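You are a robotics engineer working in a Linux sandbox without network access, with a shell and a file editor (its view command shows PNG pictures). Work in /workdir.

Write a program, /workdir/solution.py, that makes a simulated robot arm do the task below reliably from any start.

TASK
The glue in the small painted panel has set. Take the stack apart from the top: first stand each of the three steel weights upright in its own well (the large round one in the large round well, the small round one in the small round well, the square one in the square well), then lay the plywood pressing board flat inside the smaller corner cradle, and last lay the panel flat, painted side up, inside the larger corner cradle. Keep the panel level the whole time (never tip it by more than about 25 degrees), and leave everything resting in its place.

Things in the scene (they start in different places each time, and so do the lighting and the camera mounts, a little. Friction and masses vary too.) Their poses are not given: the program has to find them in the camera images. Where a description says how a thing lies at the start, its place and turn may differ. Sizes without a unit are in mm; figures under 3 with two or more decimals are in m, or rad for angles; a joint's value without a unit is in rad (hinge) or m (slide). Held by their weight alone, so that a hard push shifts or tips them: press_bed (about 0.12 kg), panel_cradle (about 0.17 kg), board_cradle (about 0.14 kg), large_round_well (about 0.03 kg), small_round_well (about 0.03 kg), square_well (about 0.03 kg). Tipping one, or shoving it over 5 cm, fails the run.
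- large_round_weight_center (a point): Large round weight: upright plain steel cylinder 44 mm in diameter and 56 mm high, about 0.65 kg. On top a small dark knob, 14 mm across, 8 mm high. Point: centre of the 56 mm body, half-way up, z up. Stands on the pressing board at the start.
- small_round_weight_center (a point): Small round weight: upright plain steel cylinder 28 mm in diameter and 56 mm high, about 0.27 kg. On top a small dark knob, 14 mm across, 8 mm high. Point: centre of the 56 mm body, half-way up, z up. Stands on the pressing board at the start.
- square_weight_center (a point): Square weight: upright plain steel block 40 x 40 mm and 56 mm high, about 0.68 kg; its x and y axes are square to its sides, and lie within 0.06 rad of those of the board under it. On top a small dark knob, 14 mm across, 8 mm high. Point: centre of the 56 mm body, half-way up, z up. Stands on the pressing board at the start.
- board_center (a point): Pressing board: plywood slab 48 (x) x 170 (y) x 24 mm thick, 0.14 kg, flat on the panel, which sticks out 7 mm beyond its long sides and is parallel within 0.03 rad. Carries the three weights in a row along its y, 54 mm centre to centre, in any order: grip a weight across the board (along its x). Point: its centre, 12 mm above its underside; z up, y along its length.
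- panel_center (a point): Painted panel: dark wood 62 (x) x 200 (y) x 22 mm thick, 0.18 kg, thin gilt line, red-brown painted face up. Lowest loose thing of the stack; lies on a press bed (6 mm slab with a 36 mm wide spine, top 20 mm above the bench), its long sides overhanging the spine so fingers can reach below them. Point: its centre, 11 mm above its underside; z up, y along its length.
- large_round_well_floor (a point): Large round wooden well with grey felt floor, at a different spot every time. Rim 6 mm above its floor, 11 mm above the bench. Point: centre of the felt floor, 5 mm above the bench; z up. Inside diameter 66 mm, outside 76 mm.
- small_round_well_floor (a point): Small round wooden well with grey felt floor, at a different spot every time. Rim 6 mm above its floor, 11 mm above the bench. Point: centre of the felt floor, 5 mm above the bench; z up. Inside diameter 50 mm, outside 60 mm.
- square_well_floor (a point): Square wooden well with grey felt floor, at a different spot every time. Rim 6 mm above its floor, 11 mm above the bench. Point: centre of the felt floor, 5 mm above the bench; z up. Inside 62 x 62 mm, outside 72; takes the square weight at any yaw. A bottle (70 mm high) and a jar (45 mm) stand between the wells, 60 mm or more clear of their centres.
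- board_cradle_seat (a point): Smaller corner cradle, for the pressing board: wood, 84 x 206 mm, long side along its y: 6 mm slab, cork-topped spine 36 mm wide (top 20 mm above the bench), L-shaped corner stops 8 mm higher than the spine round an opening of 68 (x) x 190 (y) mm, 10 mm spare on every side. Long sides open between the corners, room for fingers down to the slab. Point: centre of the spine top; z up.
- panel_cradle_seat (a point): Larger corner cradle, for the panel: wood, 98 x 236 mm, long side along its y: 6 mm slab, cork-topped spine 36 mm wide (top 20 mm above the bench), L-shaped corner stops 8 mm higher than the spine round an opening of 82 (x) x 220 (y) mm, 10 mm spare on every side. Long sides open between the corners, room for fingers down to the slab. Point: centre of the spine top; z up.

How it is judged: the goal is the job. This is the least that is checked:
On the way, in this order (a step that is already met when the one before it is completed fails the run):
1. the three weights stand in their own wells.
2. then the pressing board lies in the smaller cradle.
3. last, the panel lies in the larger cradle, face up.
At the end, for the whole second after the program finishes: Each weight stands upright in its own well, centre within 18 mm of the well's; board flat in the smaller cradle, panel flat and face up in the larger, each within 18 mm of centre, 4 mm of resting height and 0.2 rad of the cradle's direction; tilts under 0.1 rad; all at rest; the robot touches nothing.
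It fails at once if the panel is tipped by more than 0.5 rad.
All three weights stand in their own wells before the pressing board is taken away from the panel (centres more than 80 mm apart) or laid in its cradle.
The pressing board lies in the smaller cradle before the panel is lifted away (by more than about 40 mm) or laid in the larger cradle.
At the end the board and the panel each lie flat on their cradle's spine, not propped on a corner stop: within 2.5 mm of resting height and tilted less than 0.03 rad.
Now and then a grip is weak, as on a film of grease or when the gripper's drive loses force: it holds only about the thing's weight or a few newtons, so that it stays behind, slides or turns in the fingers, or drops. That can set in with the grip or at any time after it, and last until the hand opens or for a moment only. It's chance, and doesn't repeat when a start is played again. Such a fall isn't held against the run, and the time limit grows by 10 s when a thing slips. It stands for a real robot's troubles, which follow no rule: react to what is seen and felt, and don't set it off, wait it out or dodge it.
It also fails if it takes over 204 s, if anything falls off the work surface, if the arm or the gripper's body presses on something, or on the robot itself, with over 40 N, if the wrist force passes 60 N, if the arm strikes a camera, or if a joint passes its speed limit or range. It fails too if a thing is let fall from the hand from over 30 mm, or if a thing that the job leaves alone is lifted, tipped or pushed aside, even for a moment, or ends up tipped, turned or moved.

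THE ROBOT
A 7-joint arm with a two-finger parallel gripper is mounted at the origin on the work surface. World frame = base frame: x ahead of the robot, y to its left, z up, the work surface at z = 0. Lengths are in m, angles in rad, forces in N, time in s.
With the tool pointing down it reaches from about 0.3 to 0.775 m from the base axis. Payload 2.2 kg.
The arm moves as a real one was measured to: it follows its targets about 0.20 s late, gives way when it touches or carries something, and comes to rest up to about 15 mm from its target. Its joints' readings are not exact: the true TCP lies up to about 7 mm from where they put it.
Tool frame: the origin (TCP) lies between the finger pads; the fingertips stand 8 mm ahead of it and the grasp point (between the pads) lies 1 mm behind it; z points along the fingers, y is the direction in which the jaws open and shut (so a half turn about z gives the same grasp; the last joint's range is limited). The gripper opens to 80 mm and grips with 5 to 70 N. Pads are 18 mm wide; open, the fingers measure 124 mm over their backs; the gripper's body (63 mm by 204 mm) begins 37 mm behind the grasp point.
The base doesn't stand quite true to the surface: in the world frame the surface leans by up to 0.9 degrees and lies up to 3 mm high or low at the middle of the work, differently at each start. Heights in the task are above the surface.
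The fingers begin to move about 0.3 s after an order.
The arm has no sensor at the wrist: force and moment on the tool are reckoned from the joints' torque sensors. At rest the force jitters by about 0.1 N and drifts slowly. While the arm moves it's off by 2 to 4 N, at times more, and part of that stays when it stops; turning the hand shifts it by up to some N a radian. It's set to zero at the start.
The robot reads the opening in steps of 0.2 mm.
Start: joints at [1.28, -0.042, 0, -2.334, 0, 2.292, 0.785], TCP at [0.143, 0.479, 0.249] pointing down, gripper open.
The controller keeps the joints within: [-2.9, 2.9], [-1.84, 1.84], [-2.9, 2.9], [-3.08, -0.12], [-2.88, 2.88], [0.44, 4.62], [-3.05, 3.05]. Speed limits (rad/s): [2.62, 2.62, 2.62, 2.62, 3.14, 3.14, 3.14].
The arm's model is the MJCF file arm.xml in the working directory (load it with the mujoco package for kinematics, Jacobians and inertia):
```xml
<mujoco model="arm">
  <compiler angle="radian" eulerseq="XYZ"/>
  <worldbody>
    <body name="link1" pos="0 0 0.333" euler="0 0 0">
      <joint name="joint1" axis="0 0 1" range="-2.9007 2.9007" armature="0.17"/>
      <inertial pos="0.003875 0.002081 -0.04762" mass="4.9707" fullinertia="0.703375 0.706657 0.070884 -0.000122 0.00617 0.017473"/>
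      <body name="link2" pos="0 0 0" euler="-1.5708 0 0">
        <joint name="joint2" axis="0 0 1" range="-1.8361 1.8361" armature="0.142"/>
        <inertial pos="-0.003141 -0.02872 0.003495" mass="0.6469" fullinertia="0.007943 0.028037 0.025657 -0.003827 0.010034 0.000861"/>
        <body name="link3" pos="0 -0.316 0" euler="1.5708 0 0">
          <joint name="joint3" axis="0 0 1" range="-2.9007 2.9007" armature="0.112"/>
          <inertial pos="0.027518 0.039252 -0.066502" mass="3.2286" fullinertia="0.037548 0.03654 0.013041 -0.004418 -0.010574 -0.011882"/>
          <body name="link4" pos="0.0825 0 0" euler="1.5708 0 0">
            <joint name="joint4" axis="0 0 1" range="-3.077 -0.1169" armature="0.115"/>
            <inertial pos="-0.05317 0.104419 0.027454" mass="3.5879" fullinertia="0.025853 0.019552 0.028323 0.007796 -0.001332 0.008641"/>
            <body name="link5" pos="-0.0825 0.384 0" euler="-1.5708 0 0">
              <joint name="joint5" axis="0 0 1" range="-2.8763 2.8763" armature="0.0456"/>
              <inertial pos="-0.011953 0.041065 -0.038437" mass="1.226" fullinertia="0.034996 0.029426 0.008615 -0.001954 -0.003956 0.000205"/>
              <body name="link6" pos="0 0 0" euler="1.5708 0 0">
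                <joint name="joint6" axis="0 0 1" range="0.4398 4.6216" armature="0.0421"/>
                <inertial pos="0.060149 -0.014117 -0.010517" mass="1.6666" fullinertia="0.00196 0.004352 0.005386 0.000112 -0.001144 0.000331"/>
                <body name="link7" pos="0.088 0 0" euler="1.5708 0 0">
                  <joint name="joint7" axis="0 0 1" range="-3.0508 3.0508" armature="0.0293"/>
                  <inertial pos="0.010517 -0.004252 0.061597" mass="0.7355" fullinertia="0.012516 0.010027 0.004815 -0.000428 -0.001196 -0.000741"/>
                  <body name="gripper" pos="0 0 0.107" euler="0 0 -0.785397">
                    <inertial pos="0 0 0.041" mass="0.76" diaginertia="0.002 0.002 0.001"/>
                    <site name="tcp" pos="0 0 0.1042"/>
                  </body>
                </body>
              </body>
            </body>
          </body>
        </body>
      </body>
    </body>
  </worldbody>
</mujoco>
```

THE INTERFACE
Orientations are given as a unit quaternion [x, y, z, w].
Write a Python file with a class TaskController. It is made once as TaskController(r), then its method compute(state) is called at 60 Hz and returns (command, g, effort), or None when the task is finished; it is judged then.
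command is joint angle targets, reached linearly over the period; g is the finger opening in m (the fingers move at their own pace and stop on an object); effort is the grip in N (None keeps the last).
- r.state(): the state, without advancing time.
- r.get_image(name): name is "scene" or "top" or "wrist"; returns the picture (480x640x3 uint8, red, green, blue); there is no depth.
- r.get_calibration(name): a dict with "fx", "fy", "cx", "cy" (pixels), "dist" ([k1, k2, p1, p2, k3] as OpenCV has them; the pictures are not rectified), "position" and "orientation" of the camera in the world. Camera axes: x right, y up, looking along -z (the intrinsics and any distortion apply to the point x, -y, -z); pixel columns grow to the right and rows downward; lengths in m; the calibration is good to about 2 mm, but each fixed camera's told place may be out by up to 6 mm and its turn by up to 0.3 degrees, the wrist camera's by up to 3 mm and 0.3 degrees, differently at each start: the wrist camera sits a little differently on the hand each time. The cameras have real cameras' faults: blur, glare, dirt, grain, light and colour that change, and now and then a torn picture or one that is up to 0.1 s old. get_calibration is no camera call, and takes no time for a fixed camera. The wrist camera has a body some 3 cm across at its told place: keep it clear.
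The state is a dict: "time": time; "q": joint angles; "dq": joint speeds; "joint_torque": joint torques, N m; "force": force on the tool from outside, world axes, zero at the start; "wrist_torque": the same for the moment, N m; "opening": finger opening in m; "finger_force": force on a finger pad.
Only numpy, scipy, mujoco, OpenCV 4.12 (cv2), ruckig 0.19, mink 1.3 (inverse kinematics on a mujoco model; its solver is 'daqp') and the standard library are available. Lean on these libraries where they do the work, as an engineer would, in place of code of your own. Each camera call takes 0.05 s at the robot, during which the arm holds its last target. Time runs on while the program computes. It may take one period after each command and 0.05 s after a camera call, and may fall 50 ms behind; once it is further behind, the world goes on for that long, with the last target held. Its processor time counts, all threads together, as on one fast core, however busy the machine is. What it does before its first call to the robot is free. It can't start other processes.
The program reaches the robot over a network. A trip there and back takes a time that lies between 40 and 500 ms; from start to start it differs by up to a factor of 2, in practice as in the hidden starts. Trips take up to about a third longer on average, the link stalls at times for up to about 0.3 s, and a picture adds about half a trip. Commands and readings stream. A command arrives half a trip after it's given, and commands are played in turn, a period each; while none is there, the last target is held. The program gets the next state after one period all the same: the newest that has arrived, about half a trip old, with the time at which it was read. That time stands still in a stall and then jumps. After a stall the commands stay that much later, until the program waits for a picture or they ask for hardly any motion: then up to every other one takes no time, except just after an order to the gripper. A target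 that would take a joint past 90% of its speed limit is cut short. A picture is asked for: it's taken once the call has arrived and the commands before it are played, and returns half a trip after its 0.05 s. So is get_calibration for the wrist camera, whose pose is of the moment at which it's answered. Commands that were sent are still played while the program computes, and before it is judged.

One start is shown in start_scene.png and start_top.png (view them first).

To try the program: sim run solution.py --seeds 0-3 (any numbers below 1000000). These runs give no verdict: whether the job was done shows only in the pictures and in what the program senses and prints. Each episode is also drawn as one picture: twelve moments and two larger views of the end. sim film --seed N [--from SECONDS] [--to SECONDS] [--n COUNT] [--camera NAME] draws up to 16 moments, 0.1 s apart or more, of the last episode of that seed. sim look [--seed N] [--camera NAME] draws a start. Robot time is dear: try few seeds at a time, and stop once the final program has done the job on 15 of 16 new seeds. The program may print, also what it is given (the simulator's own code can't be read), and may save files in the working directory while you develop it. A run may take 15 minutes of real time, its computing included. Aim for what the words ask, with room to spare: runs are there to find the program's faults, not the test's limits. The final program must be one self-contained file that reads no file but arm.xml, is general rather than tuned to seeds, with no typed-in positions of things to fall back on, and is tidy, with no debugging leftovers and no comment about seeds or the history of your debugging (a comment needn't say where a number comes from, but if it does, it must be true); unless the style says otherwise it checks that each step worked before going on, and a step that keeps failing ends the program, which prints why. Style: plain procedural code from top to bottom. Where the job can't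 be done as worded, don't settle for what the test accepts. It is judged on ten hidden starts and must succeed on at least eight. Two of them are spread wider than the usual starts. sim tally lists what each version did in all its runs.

View /workdir/start_scene.png

View /workdir/start_top.png

```bash
cd /workdir; ls -la; sim --help; nproc; python -c "import sys; print(sys.version)"; pip list 2>/dev/null
```

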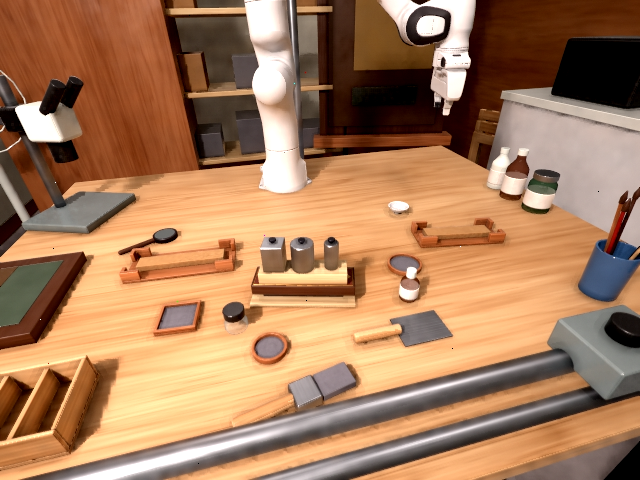

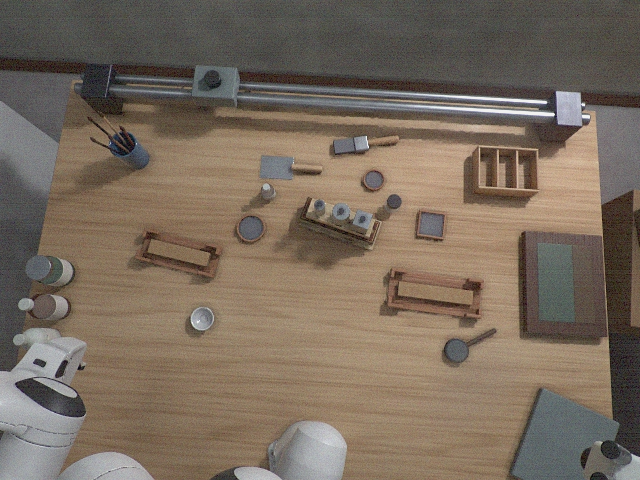

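```text
total 1008
drwxr-xr-x  3 agent agent   4096 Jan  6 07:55 .
drwxr-xr-x 23 root  root    4096 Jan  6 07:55 ..
-rw-r--r--  1 agent agent   2538 Jan  1  1970 arm.xml
drwxr-xr-x  2 agent agent   4096 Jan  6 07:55 pics
-rw-r--r--  1 agent agent 399936 Jan  1  1970 start_scene.png
-rw-r--r--  1 agent agent 614267 Jan  1  1970 start_top.png
usage: sim [-h] {run,look,film,tally} ...

positional arguments:
  {run,look,film,tally}

options:
  -h, --help            show this help message and exit
4
3.13.15 (main, Aug  5 2026, 12:25:43) [GCC 15.3.0]
```

```bash
cd /workdir; for c in run look film tally; do sim $c --help; done; ls pics; python -c "import cv2,mujoco,mink,ruckig,scipy;print(cv2.__version__,mujoco.__version__,scipy.__version__)"; python -c "import matplotlib"; for s in 1 2 3 4 5 6; do sim look --seed $s --camera top; done; ls pics
```

```text
usage: sim run [-h] [--seeds SEEDS] [--film] program

positional arguments:
  program

options:
  -h, --help     show this help message and exit
  --seeds SEEDS
  --film
usage: sim look [-h] [--seed SEED] [--camera CAMERA]

options:
  -h, --help       show this help message and exit
  --seed SEED
  --camera CAMERA
usage: sim film [-h] [--seed SEED] [--from START] [--to STOP] [--n N]
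                [--camera CAMERA]

options:
  -h, --help       show this help message and exit
  --seed SEED
  --from START
  --to STOP
  --n N
  --camera CAMERA
usage: sim tally [-h] [program]

positional arguments:
  program

options:
  -h, --help  show this help message and exit
4.12.0 3.10.0 1.16.1
picture: /workdir/pics/look_1.png
picture: /workdir/pics/look_2.png
picture: /workdir/pics/look_3.png
picture: /workdir/pics/look_4.png
picture: /workdir/pics/look_5.png
picture: /workdir/pics/look_6.png
look_1.png
look_2.png
look_3.png
look_4.png
look_5.png
look_6.png
Traceback (most recent call last):
  File "<string>", line 1, in <module>
    import matplotlib
ModuleNotFoundError: No module named 'matplotlib'
```

```bash
cd /workdir; python -c "
import cv2,numpy as np
im=[cv2.imread(f'pics/look_{i}.png') for i in range(1,7)]
print(im[0].shape)
cv2.imwrite('pics/m.png',np.vstack([np.hstack(im[:3]),np.hstack(im[3:])]))"; sim look --seed 1 --camera wrist
```

View /workdir/pics/m.png

View /workdir/pics/look_1.png

```text
(480, 640, 3)
picture: /workdir/pics/look_7.png
```

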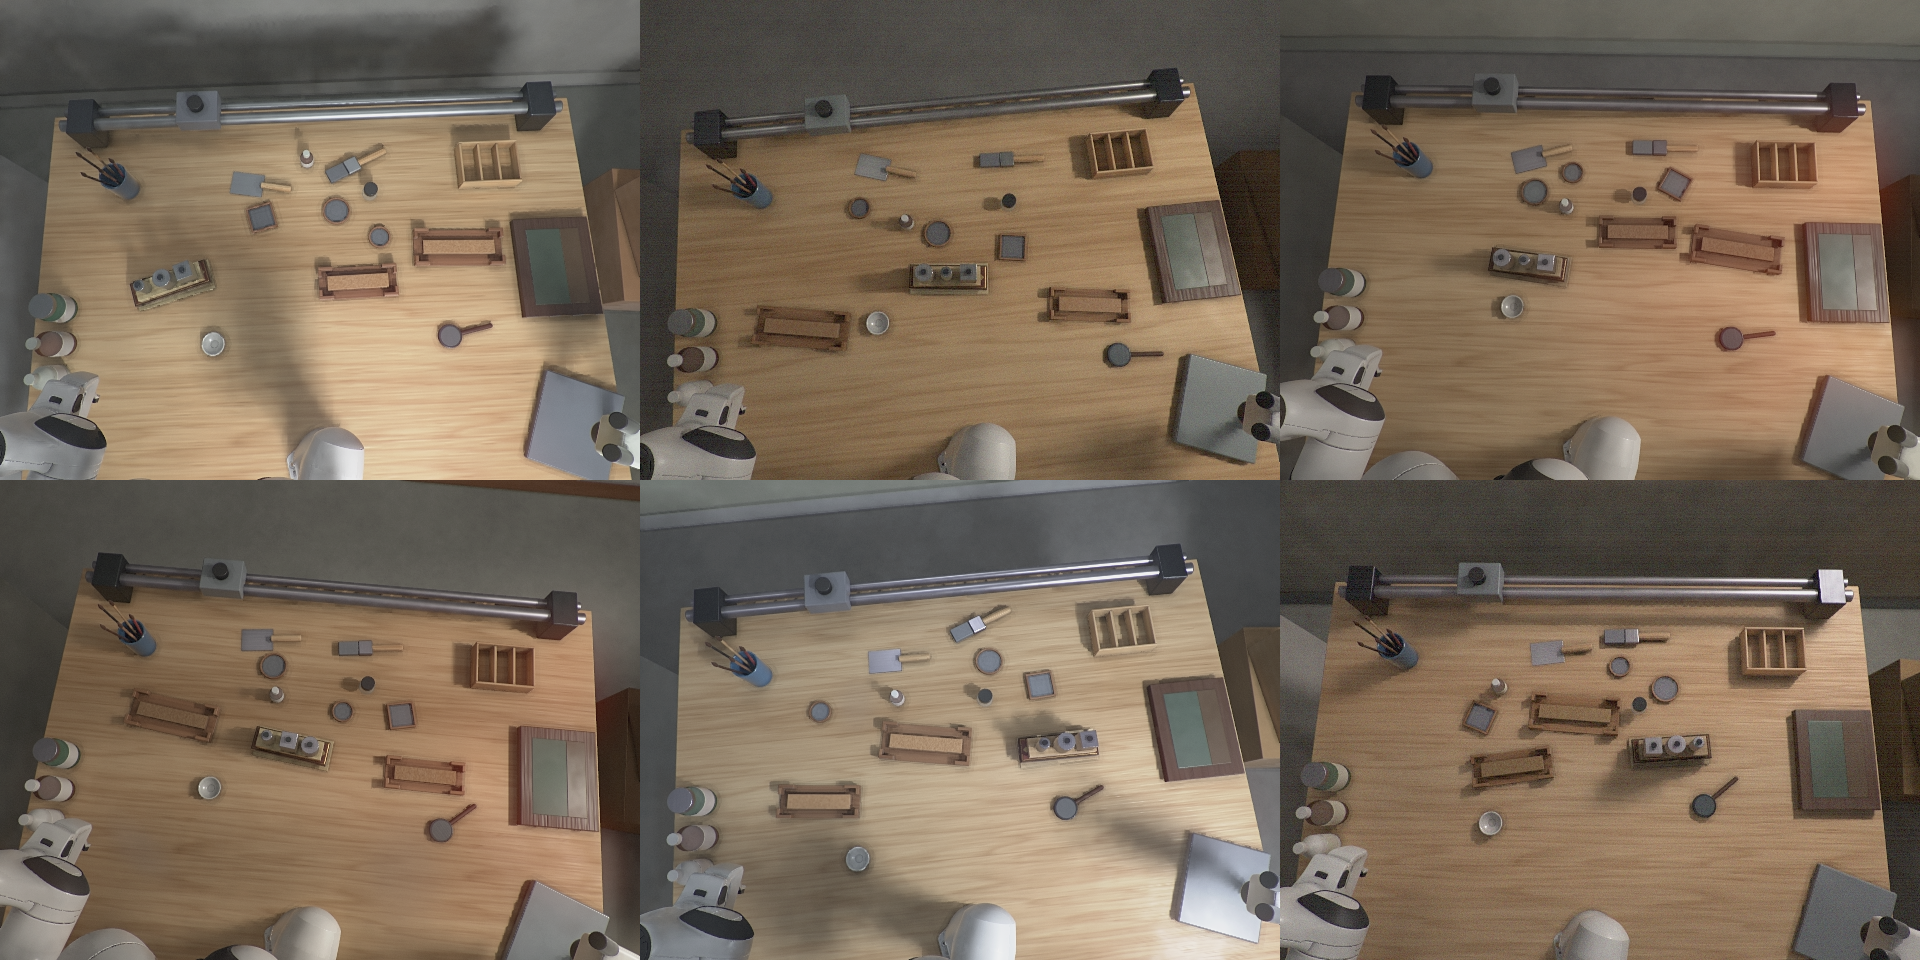

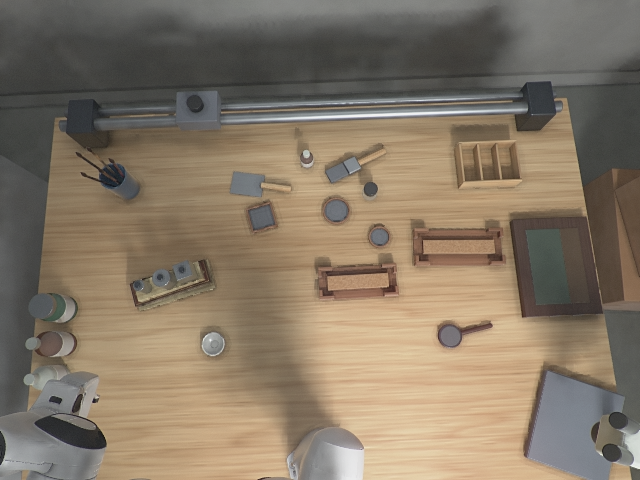

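View /workdir/pics/look_7.png

```bash
cd /workdir; mkdir -p dev data; cat > dev/p0.py <<'E'
import numpy as np, pickle, time, os
class TaskController:
    def __init__(s,r):
        s.r=r
        st=r.state(); print(st, os.getcwd())
        for n in ('top','scene','wrist'):
            print(n,r.get_calibration(n), r.state()['time'])
        for n in ('top','scene','wrist'):
            r.get_image(n); print(r.state()['time'])
    def compute(s,st):
        return None
E
sim run dev/p0.py --seeds 1
```

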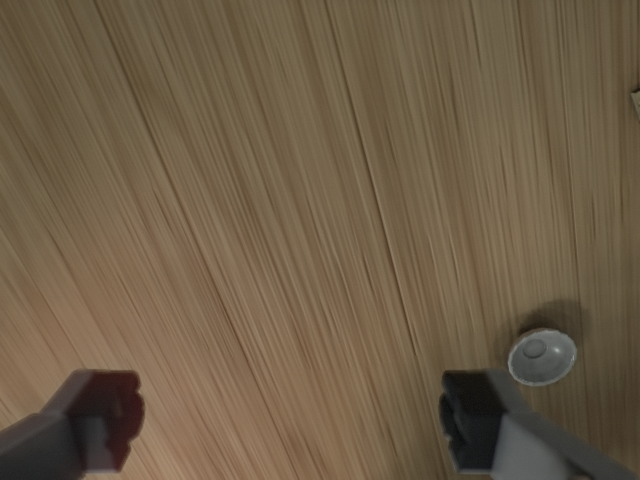

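```text
seed 1: ran (2.16 s, 0.17 s of it while the program computed)
  peaks (forces smoothed over 0.04 s; joint_speed as a share of its limit): {'wrist_N': 0.04, 'joint_speed': 0.0}
  printed:
    {'time': 0.0, 'q': array([ 1.27990112e+00, -4.19352697e-02,  1.01377020e-04, -2.33392448e+00,
            1.71612110e-06,  2.29242345e+00,  7.85397183e-01]), 'dq': array([-0.0029464 , -0.00034288,  0.00374518,  0.00252069,  0.00217154,
            0.00299848,  0.00142281]), 'joint_torque': array([-3.43836744e-01, -2.64797470e+01, -3.52368584e-01,  2.07310862e+01,
            4.92122763e-01,  2.26953627e+00, -5.87836325e-03]), 'force': array([0., 0., 0.]), 'wrist_torque': array([ 0.005983  , -0.01368882,  0.00404998]), 'finger_force': 0.0, 'opening': 0.080472} /workdir
    top {'fx': 462.02, 'fy': 462.15999999999997, 'cx': 323.15333333333336, 'cy': 241.62666666666667, 'dist': array([ 5.900e-03, -4.444e-02, -1.500e-04, -7.000e-05,  3.001e-02]), 'position': array([ 0.27933717, -0.00957769,  1.22563303]), 'orientation': array([-0.0752113 ,  0.07229509,  0.71740548, -0.68880045])} 0.0
    scene {'fx': 332.17777777777775, 'fy': 332.17777777777775, 'cx': 319.5, 'cy': 239.5, 'dist': array([ 0.001 , -0.0002,  0.    ,  0.    ,  0.    ]), 'position': array([ 1.09612494, -0.1557717 ,  0.41315977]), 'orientation': array([0.40060584, 0.30653766, 0.52838967, 0.68290115])} 0.0
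    wrist {'fx': 433.75, 'fy': 433.13, 'cx': 319.57, 'cy': 234.87, 'dist': array([-5.494e-02,  6.203e-02,  2.200e-04, -4.000e-05, -2.105e-02]), 'position': array([0.17145719, 0.55262151, 0.333611  ]), 'orientation': array([-0.18098682,  0.02627322, -0.14176316,  0.97286006])} 0.05
    0.4167
    0.6083
    0.8083
1 run
```

```bash
cd /workdir; cat > dev/k.py <<'E'
import mujoco,numpy as np
from scipy.spatial.transform import Rotation as R
np.set_printoptions(precision=4,suppress=True)
m=mujoco.MjModel.from_xml_path('arm.xml');d=mujoco.MjData(m)
d.qpos[:]=[ 1.27990112e+00, -4.19352697e-02,  1.01377020e-04, -2.33392448e+00,1.71612110e-06,  2.29242345e+00,  7.85397183e-01]
mujoco.mj_kinematics(m,d);p=d.site_xpos[0];M=d.site_xmat[0].reshape(3,3);print(p,M)
print(M.T@(np.array([0.17145719, 0.55262151, 0.333611  ])-p));print(M.T@R.from_quat([-0.18098682,  0.02627322, -0.14176316,  0.97286006]).as_matrix())
E
python dev/k.py
cat > dev/p1.py <<'E'
import numpy as np, pickle
class TaskController:
    def __init__(s,r):
        D={}
        for n,k in (('top',3),('scene',2),('wrist',1)):
            D[n]=(r.get_calibration(n),[r.get_image(n) for _ in range(k)])
        D['st']=r.state()
        name='data/fix_%d.pkl'%int(abs(D['top'][0]['position'][0]*1e6)%1e5)
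        pickle.dump(D,open(name,'wb')); print(name,D['st']['time'],D['wrist'][0]['position'])
    def compute(s,st):
        return None
E
sim run dev/p1.py --seeds 0-15 | grep data
```

```text
[0.1434 0.4791 0.2494] [[ 0.2867  0.958   0.0001]
 [ 0.958  -0.2867  0.0004]
 [ 0.0004 -0.     -1.    ]]
[ 0.0785  0.0058 -0.0841]
[[ 0.0014  0.9329  0.36  ]
 [ 1.     -0.0013 -0.0007]
 [-0.0002  0.36   -0.933 ]]
    data/fix_81943.pkl 1.275 [0.17145741 0.55262169 0.33361399]
    data/fix_79337.pkl 1.2333 [0.17145712 0.55262151 0.33361101]
    data/fix_72316.pkl 1.3083 [0.1714583  0.55262167 0.33361414]
    data/fix_70333.pkl 1.1583 [0.17148881 0.55261195 0.33361312]
    data/fix_76015.pkl 1.425 [0.17145703 0.55262169 0.3336108 ]
    data/fix_74415.pkl 1.4583 [0.17145784 0.55262176 0.33361485]
    data/fix_14274.pkl 1.5667 [0.17145696 0.55262156 0.33361162]
    data/fix_52443.pkl 1.3833 [0.17146406 0.55261955 0.33361422]
    data/fix_2442.pkl 1.5083 [0.17145743 0.55262199 0.33361101]
    data/fix_86879.pkl 1.3833 [0.1714571  0.55262162 0.33361092]
    data/fix_13527.pkl 1.625 [0.17145743 0.55262143 0.33361286]
    data/fix_63913.pkl 1.4083 [0.17147226 0.55261736 0.33361064]
    data/fix_71734.pkl 1.9083 [0.17148434 0.5526136  0.33361078]
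    data/fix_9141.pkl 1.725 [0.17145712 0.55262151 0.33361275]
    data/fix_86839.pkl 1.5833 [0.17147611 0.552616   0.33361128]
    data/fix_68253.pkl 1.4667 [0.17145846 0.55262182 0.33361384]
```

```bash
cd /workdir; i=0; for n in 81943 79337 72316 70333 76015 74415 14274 52443 2442 86879 13527 63913 71734 9141 86839 68253; do mv data/fix_$n.pkl data/fix$i.pkl; i=$((i+1)); done
cat > dev/rect.py <<'E'
import cv2,pickle,numpy as np
from scipy.spatial.transform import Rotation as R
def proj(c,P):
    M=R.from_quat(c['orientation']).as_matrix()*[1,-1,-1]
    Q=(P-c['position'])@M
    K=np.array([[c['fx'],0,c['cx']],[0,c['fy'],c['cy']],[0,0,1]])
    return cv2.projectPoints(Q.reshape(-1,3),np.zeros(3),np.zeros(3),K,c['dist'])[0].reshape(P.shape[:-1]+(2,))
def rect(c,im,z,s=.002):
    X,Y=np.meshgrid(np.arange(.85,.25,-s),np.arange(.6,-.6,-s),indexing='ij')
    uv=proj(c,np.stack([X,Y,0*X+z],-1)).astype('f4')
    return cv2.remap(im,uv,None,cv2.INTER_CUBIC)
if __name__=='__main__':
    o=[];w=[]
    for i in range(16):
        D=pickle.load(open(f'data/fix{i}.pkl','rb'))
        c,ims=D['top'];print(c['position'],c['fx'],D['scene'][0]['position'])
        o.append(rect(c,np.median(ims,0).astype('u1'),.01)[:300,:600,::-1])
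        w.append(D['wrist'][1][0][300:,:,::-1])
    cv2.imwrite('pics/m.png',np.vstack([np.hstack(o[i:i+3]) for i in range(0,15,3)]))
    cv2.imwrite('pics/w.png',np.vstack([np.hstack(w[i:i+3]) for i in range(0,15,3)]))
E
python dev/rect.py
```

View /workdir/pics/m.png

View /workdir/pics/w.png

```text
[ 0.2819438  -0.03121169  1.20429255] 462.02 [ 1.08828756 -0.13854639  0.4602155 ]
[ 0.27933717 -0.00957769  1.22563303] 462.02 [ 1.09612494 -0.1557717   0.41315977]
[ 0.2723163  -0.00640327  1.22693283] 462.02 [ 1.10629646 -0.13316593  0.44422149]
[ 0.27033309 -0.01572091  1.2230571 ] 462.02 [ 1.10002396 -0.14591758  0.45158534]
[ 0.27601592 -0.02043475  1.23129107] 462.02 [ 1.10819221 -0.11772112  0.44347074]
[ 0.27441568 -0.01438099  1.21306767] 462.02 [ 1.09461613 -0.15261415  0.44179921]
[ 0.31427416 -0.0279188   1.22078902] 462.02 [ 1.09463805 -0.14167215  0.44718382]
[ 0.25244372 -0.03470782  1.20615463] 462.02 [ 1.07943878 -0.15702274  0.42333586]
[ 3.02442806e-01 -5.99217050e-04  1.21946580e+00] 462.02 [ 1.12364066 -0.13496221  0.41609136]
[ 0.28687927 -0.00470033  1.22901466] 462.02 [ 1.10002054 -0.12537768  0.42542545]
[ 0.31352795 -0.02732673  1.23660197] 462.02 [ 1.09581297 -0.13230208  0.43781313]
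[ 0.26391328 -0.01267023  1.22914836] 462.02 [ 1.08031179 -0.11609866  0.44487374]
[0.27173412 0.00476689 1.2147495 ] 462.02 [ 1.09014993 -0.12561898  0.46219532]
[ 0.30914145 -0.0184848   1.23137154] 462.02 [ 1.11621193 -0.13540682  0.44257335]
[ 0.2868394  -0.00417394  1.21856572] 462.02 [ 1.1038857  -0.14247899  0.44268685]
[ 0.2682539  -0.02072695  1.22486572] 462.02 [ 1.08896712 -0.1643152   0.42760079]
```

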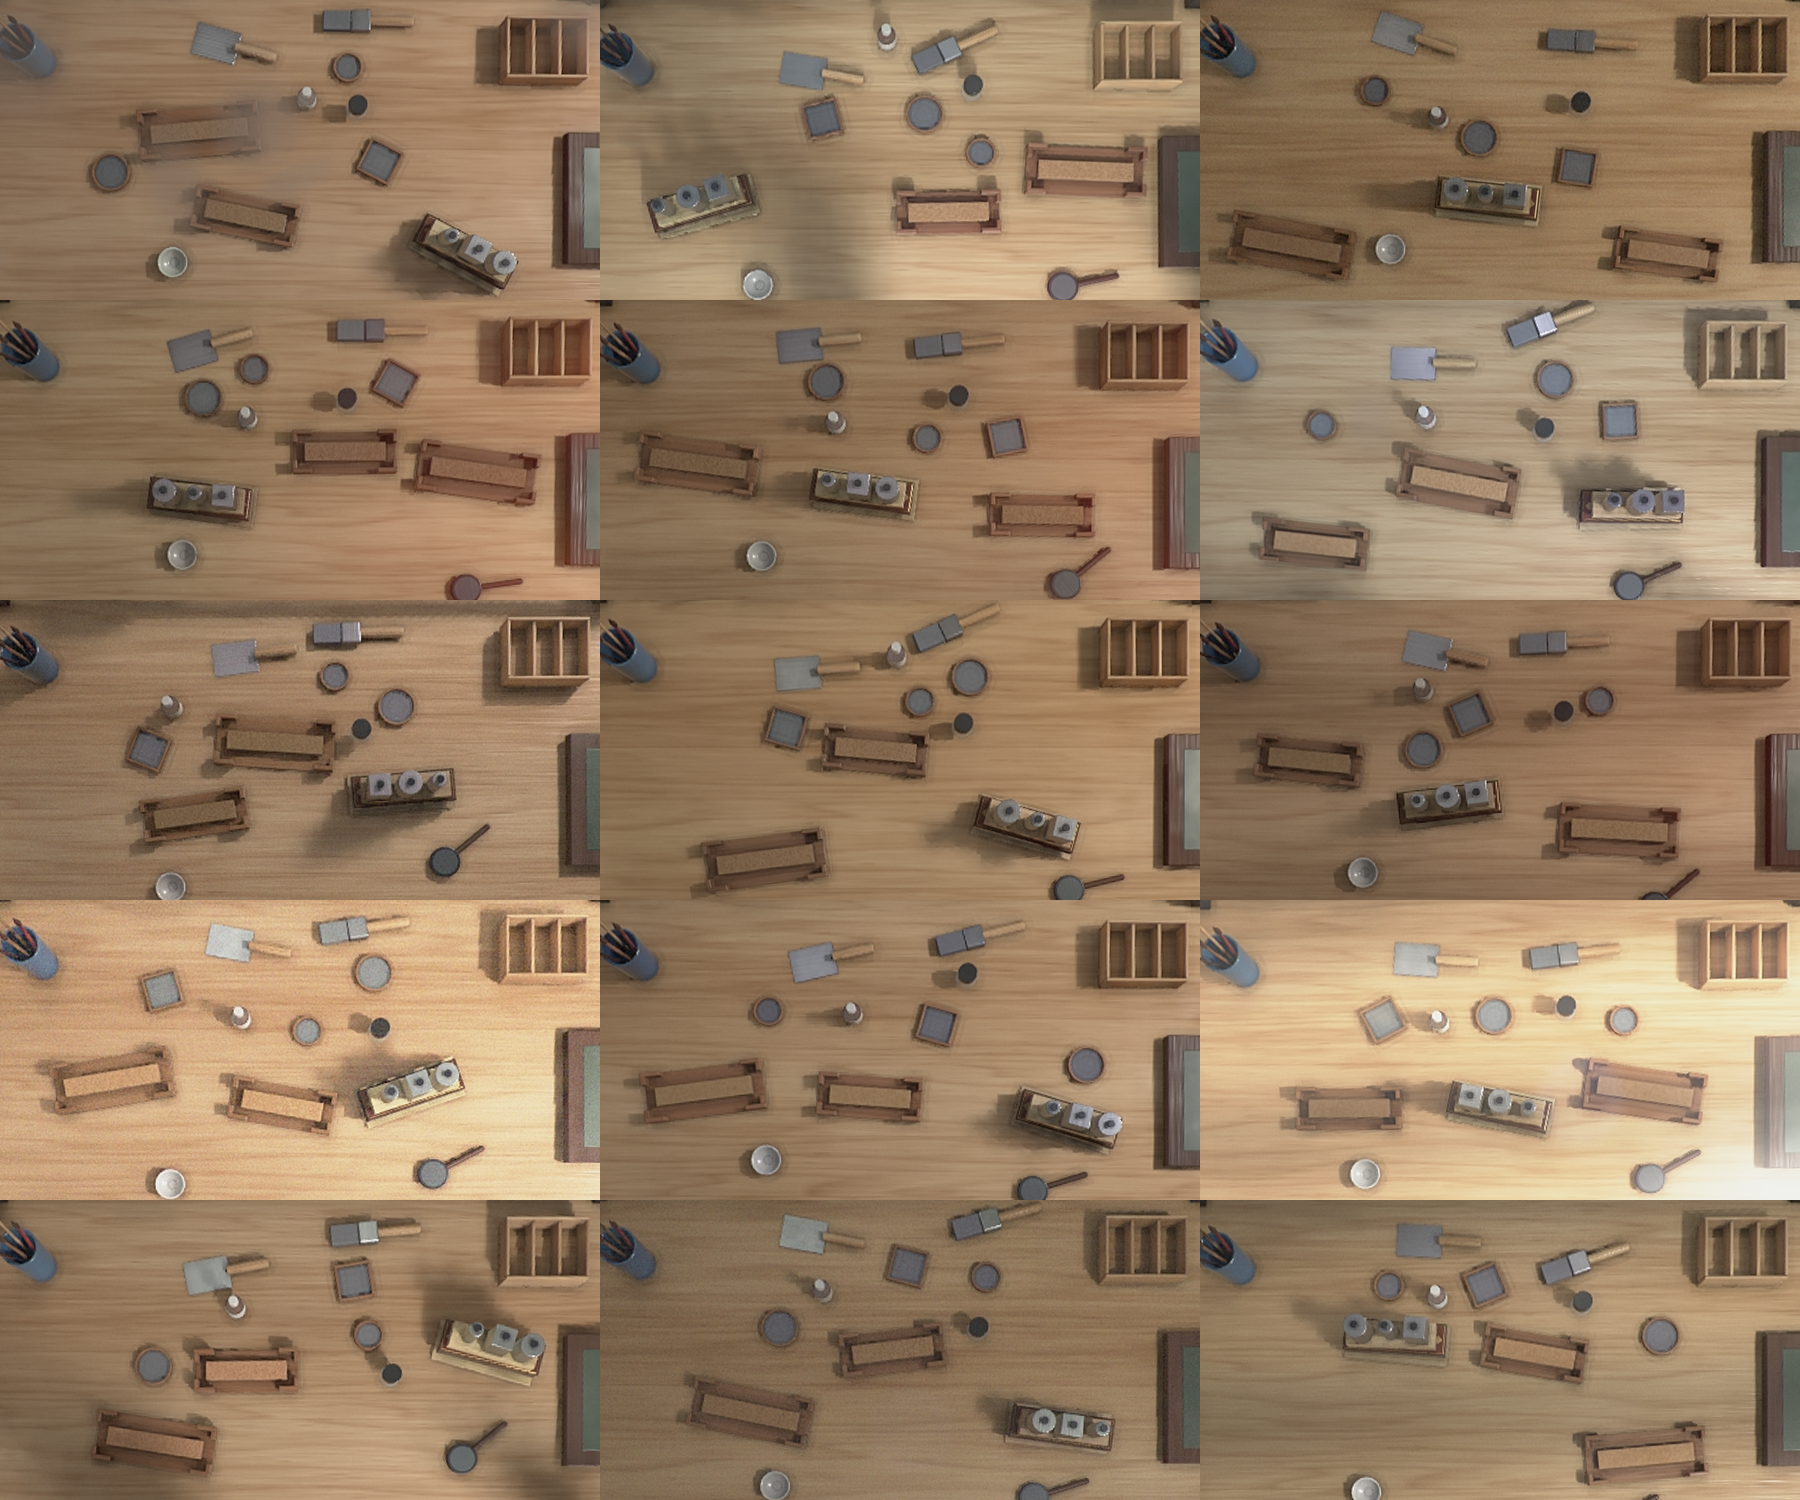

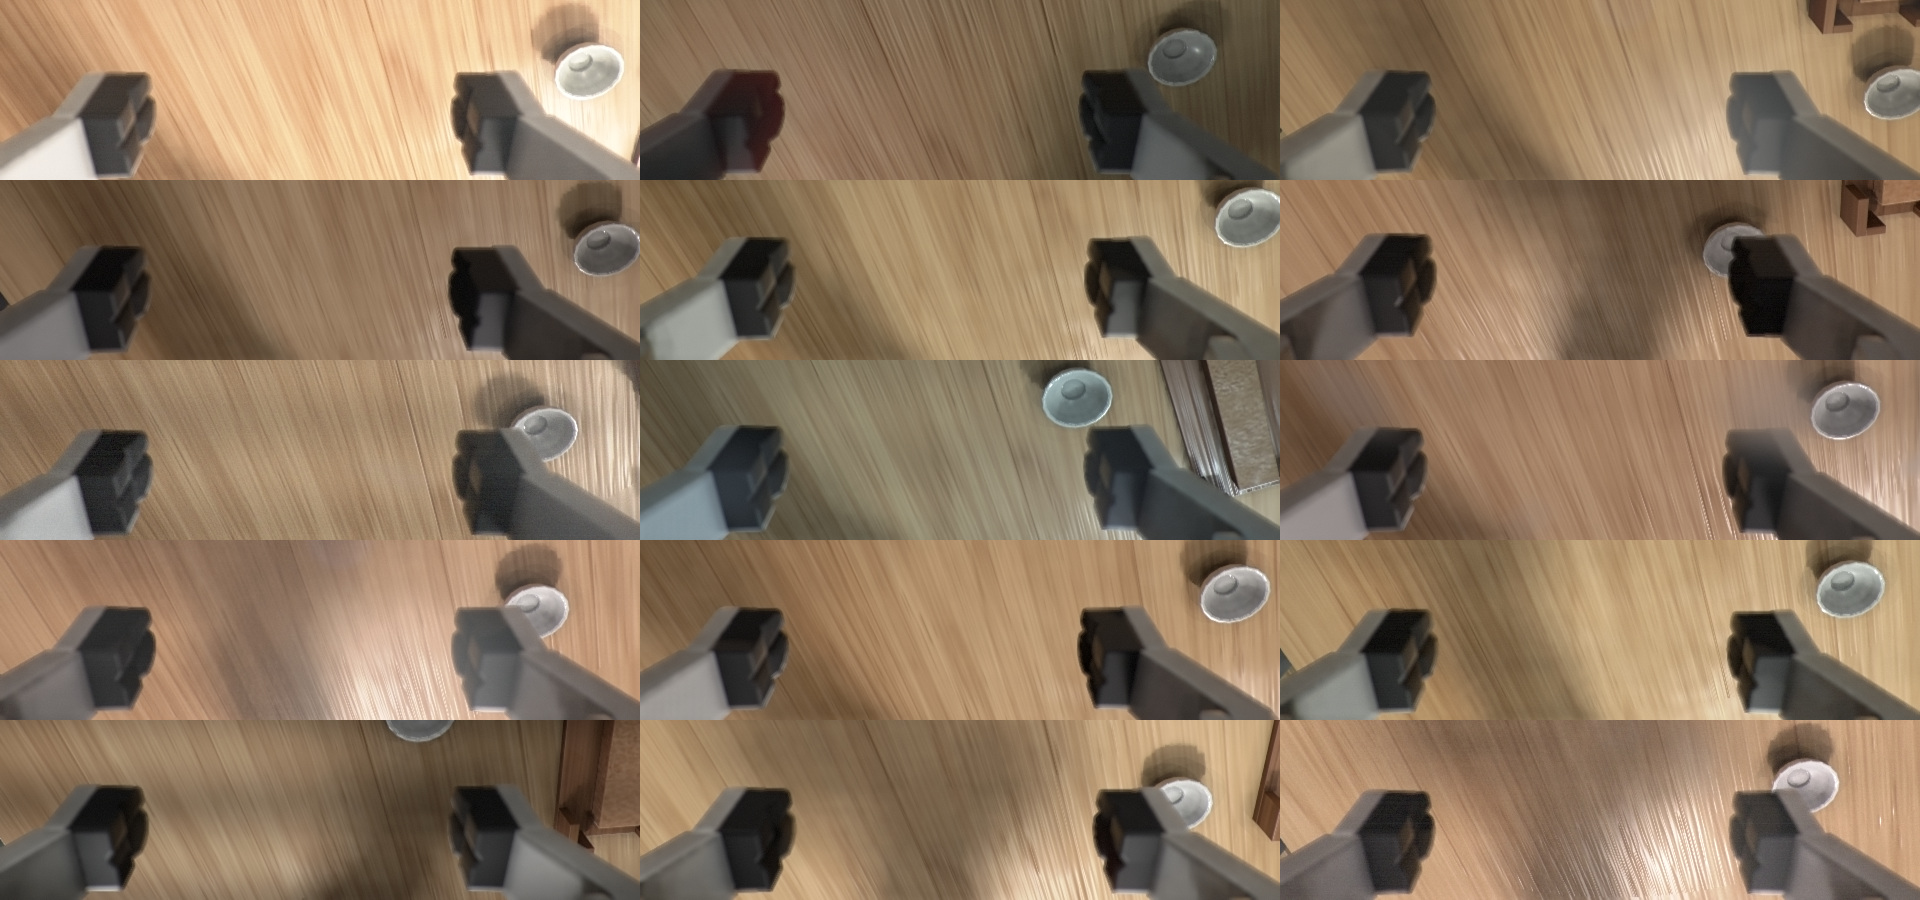

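```bash
cd /workdir; cat > dev/z.py <<'E'
import sys;sys.path.insert(0,'dev')
from rect import *
o=[]
for i in (0,5,8,11,12):
    D=pickle.load(open(f'data/fix{i}.pkl','rb'))
    c,ims=D['top'];im=rect(c,np.median(ims,0).astype('u1'),.01)[:300,:600].astype('f4')
    l=np.log(im+8)
    f=np.dstack([l.mean(2),l[...,0]-l[...,1],l[...,0]-l[...,2]]);f-=np.median(f,(0,1))
    o.append(np.hstack([128+f[...,0]*150,128+f[...,1]*600,128+f[...,2]*200]).clip(0,255).astype('u1'))
cv2.imwrite('pics/m.png',np.vstack(o))
D=pickle.load(open(f'data/fix3.pkl','rb'));cv2.imwrite('pics/w.png',cv2.resize(D['scene'][1][0][130:400,60:600,::-1],None,fx=3,fy=3,interpolation=cv2.INTER_CUBIC))
E
python dev/z.py
```

View /workdir/pics/m.png

View /workdir/pics/w.png

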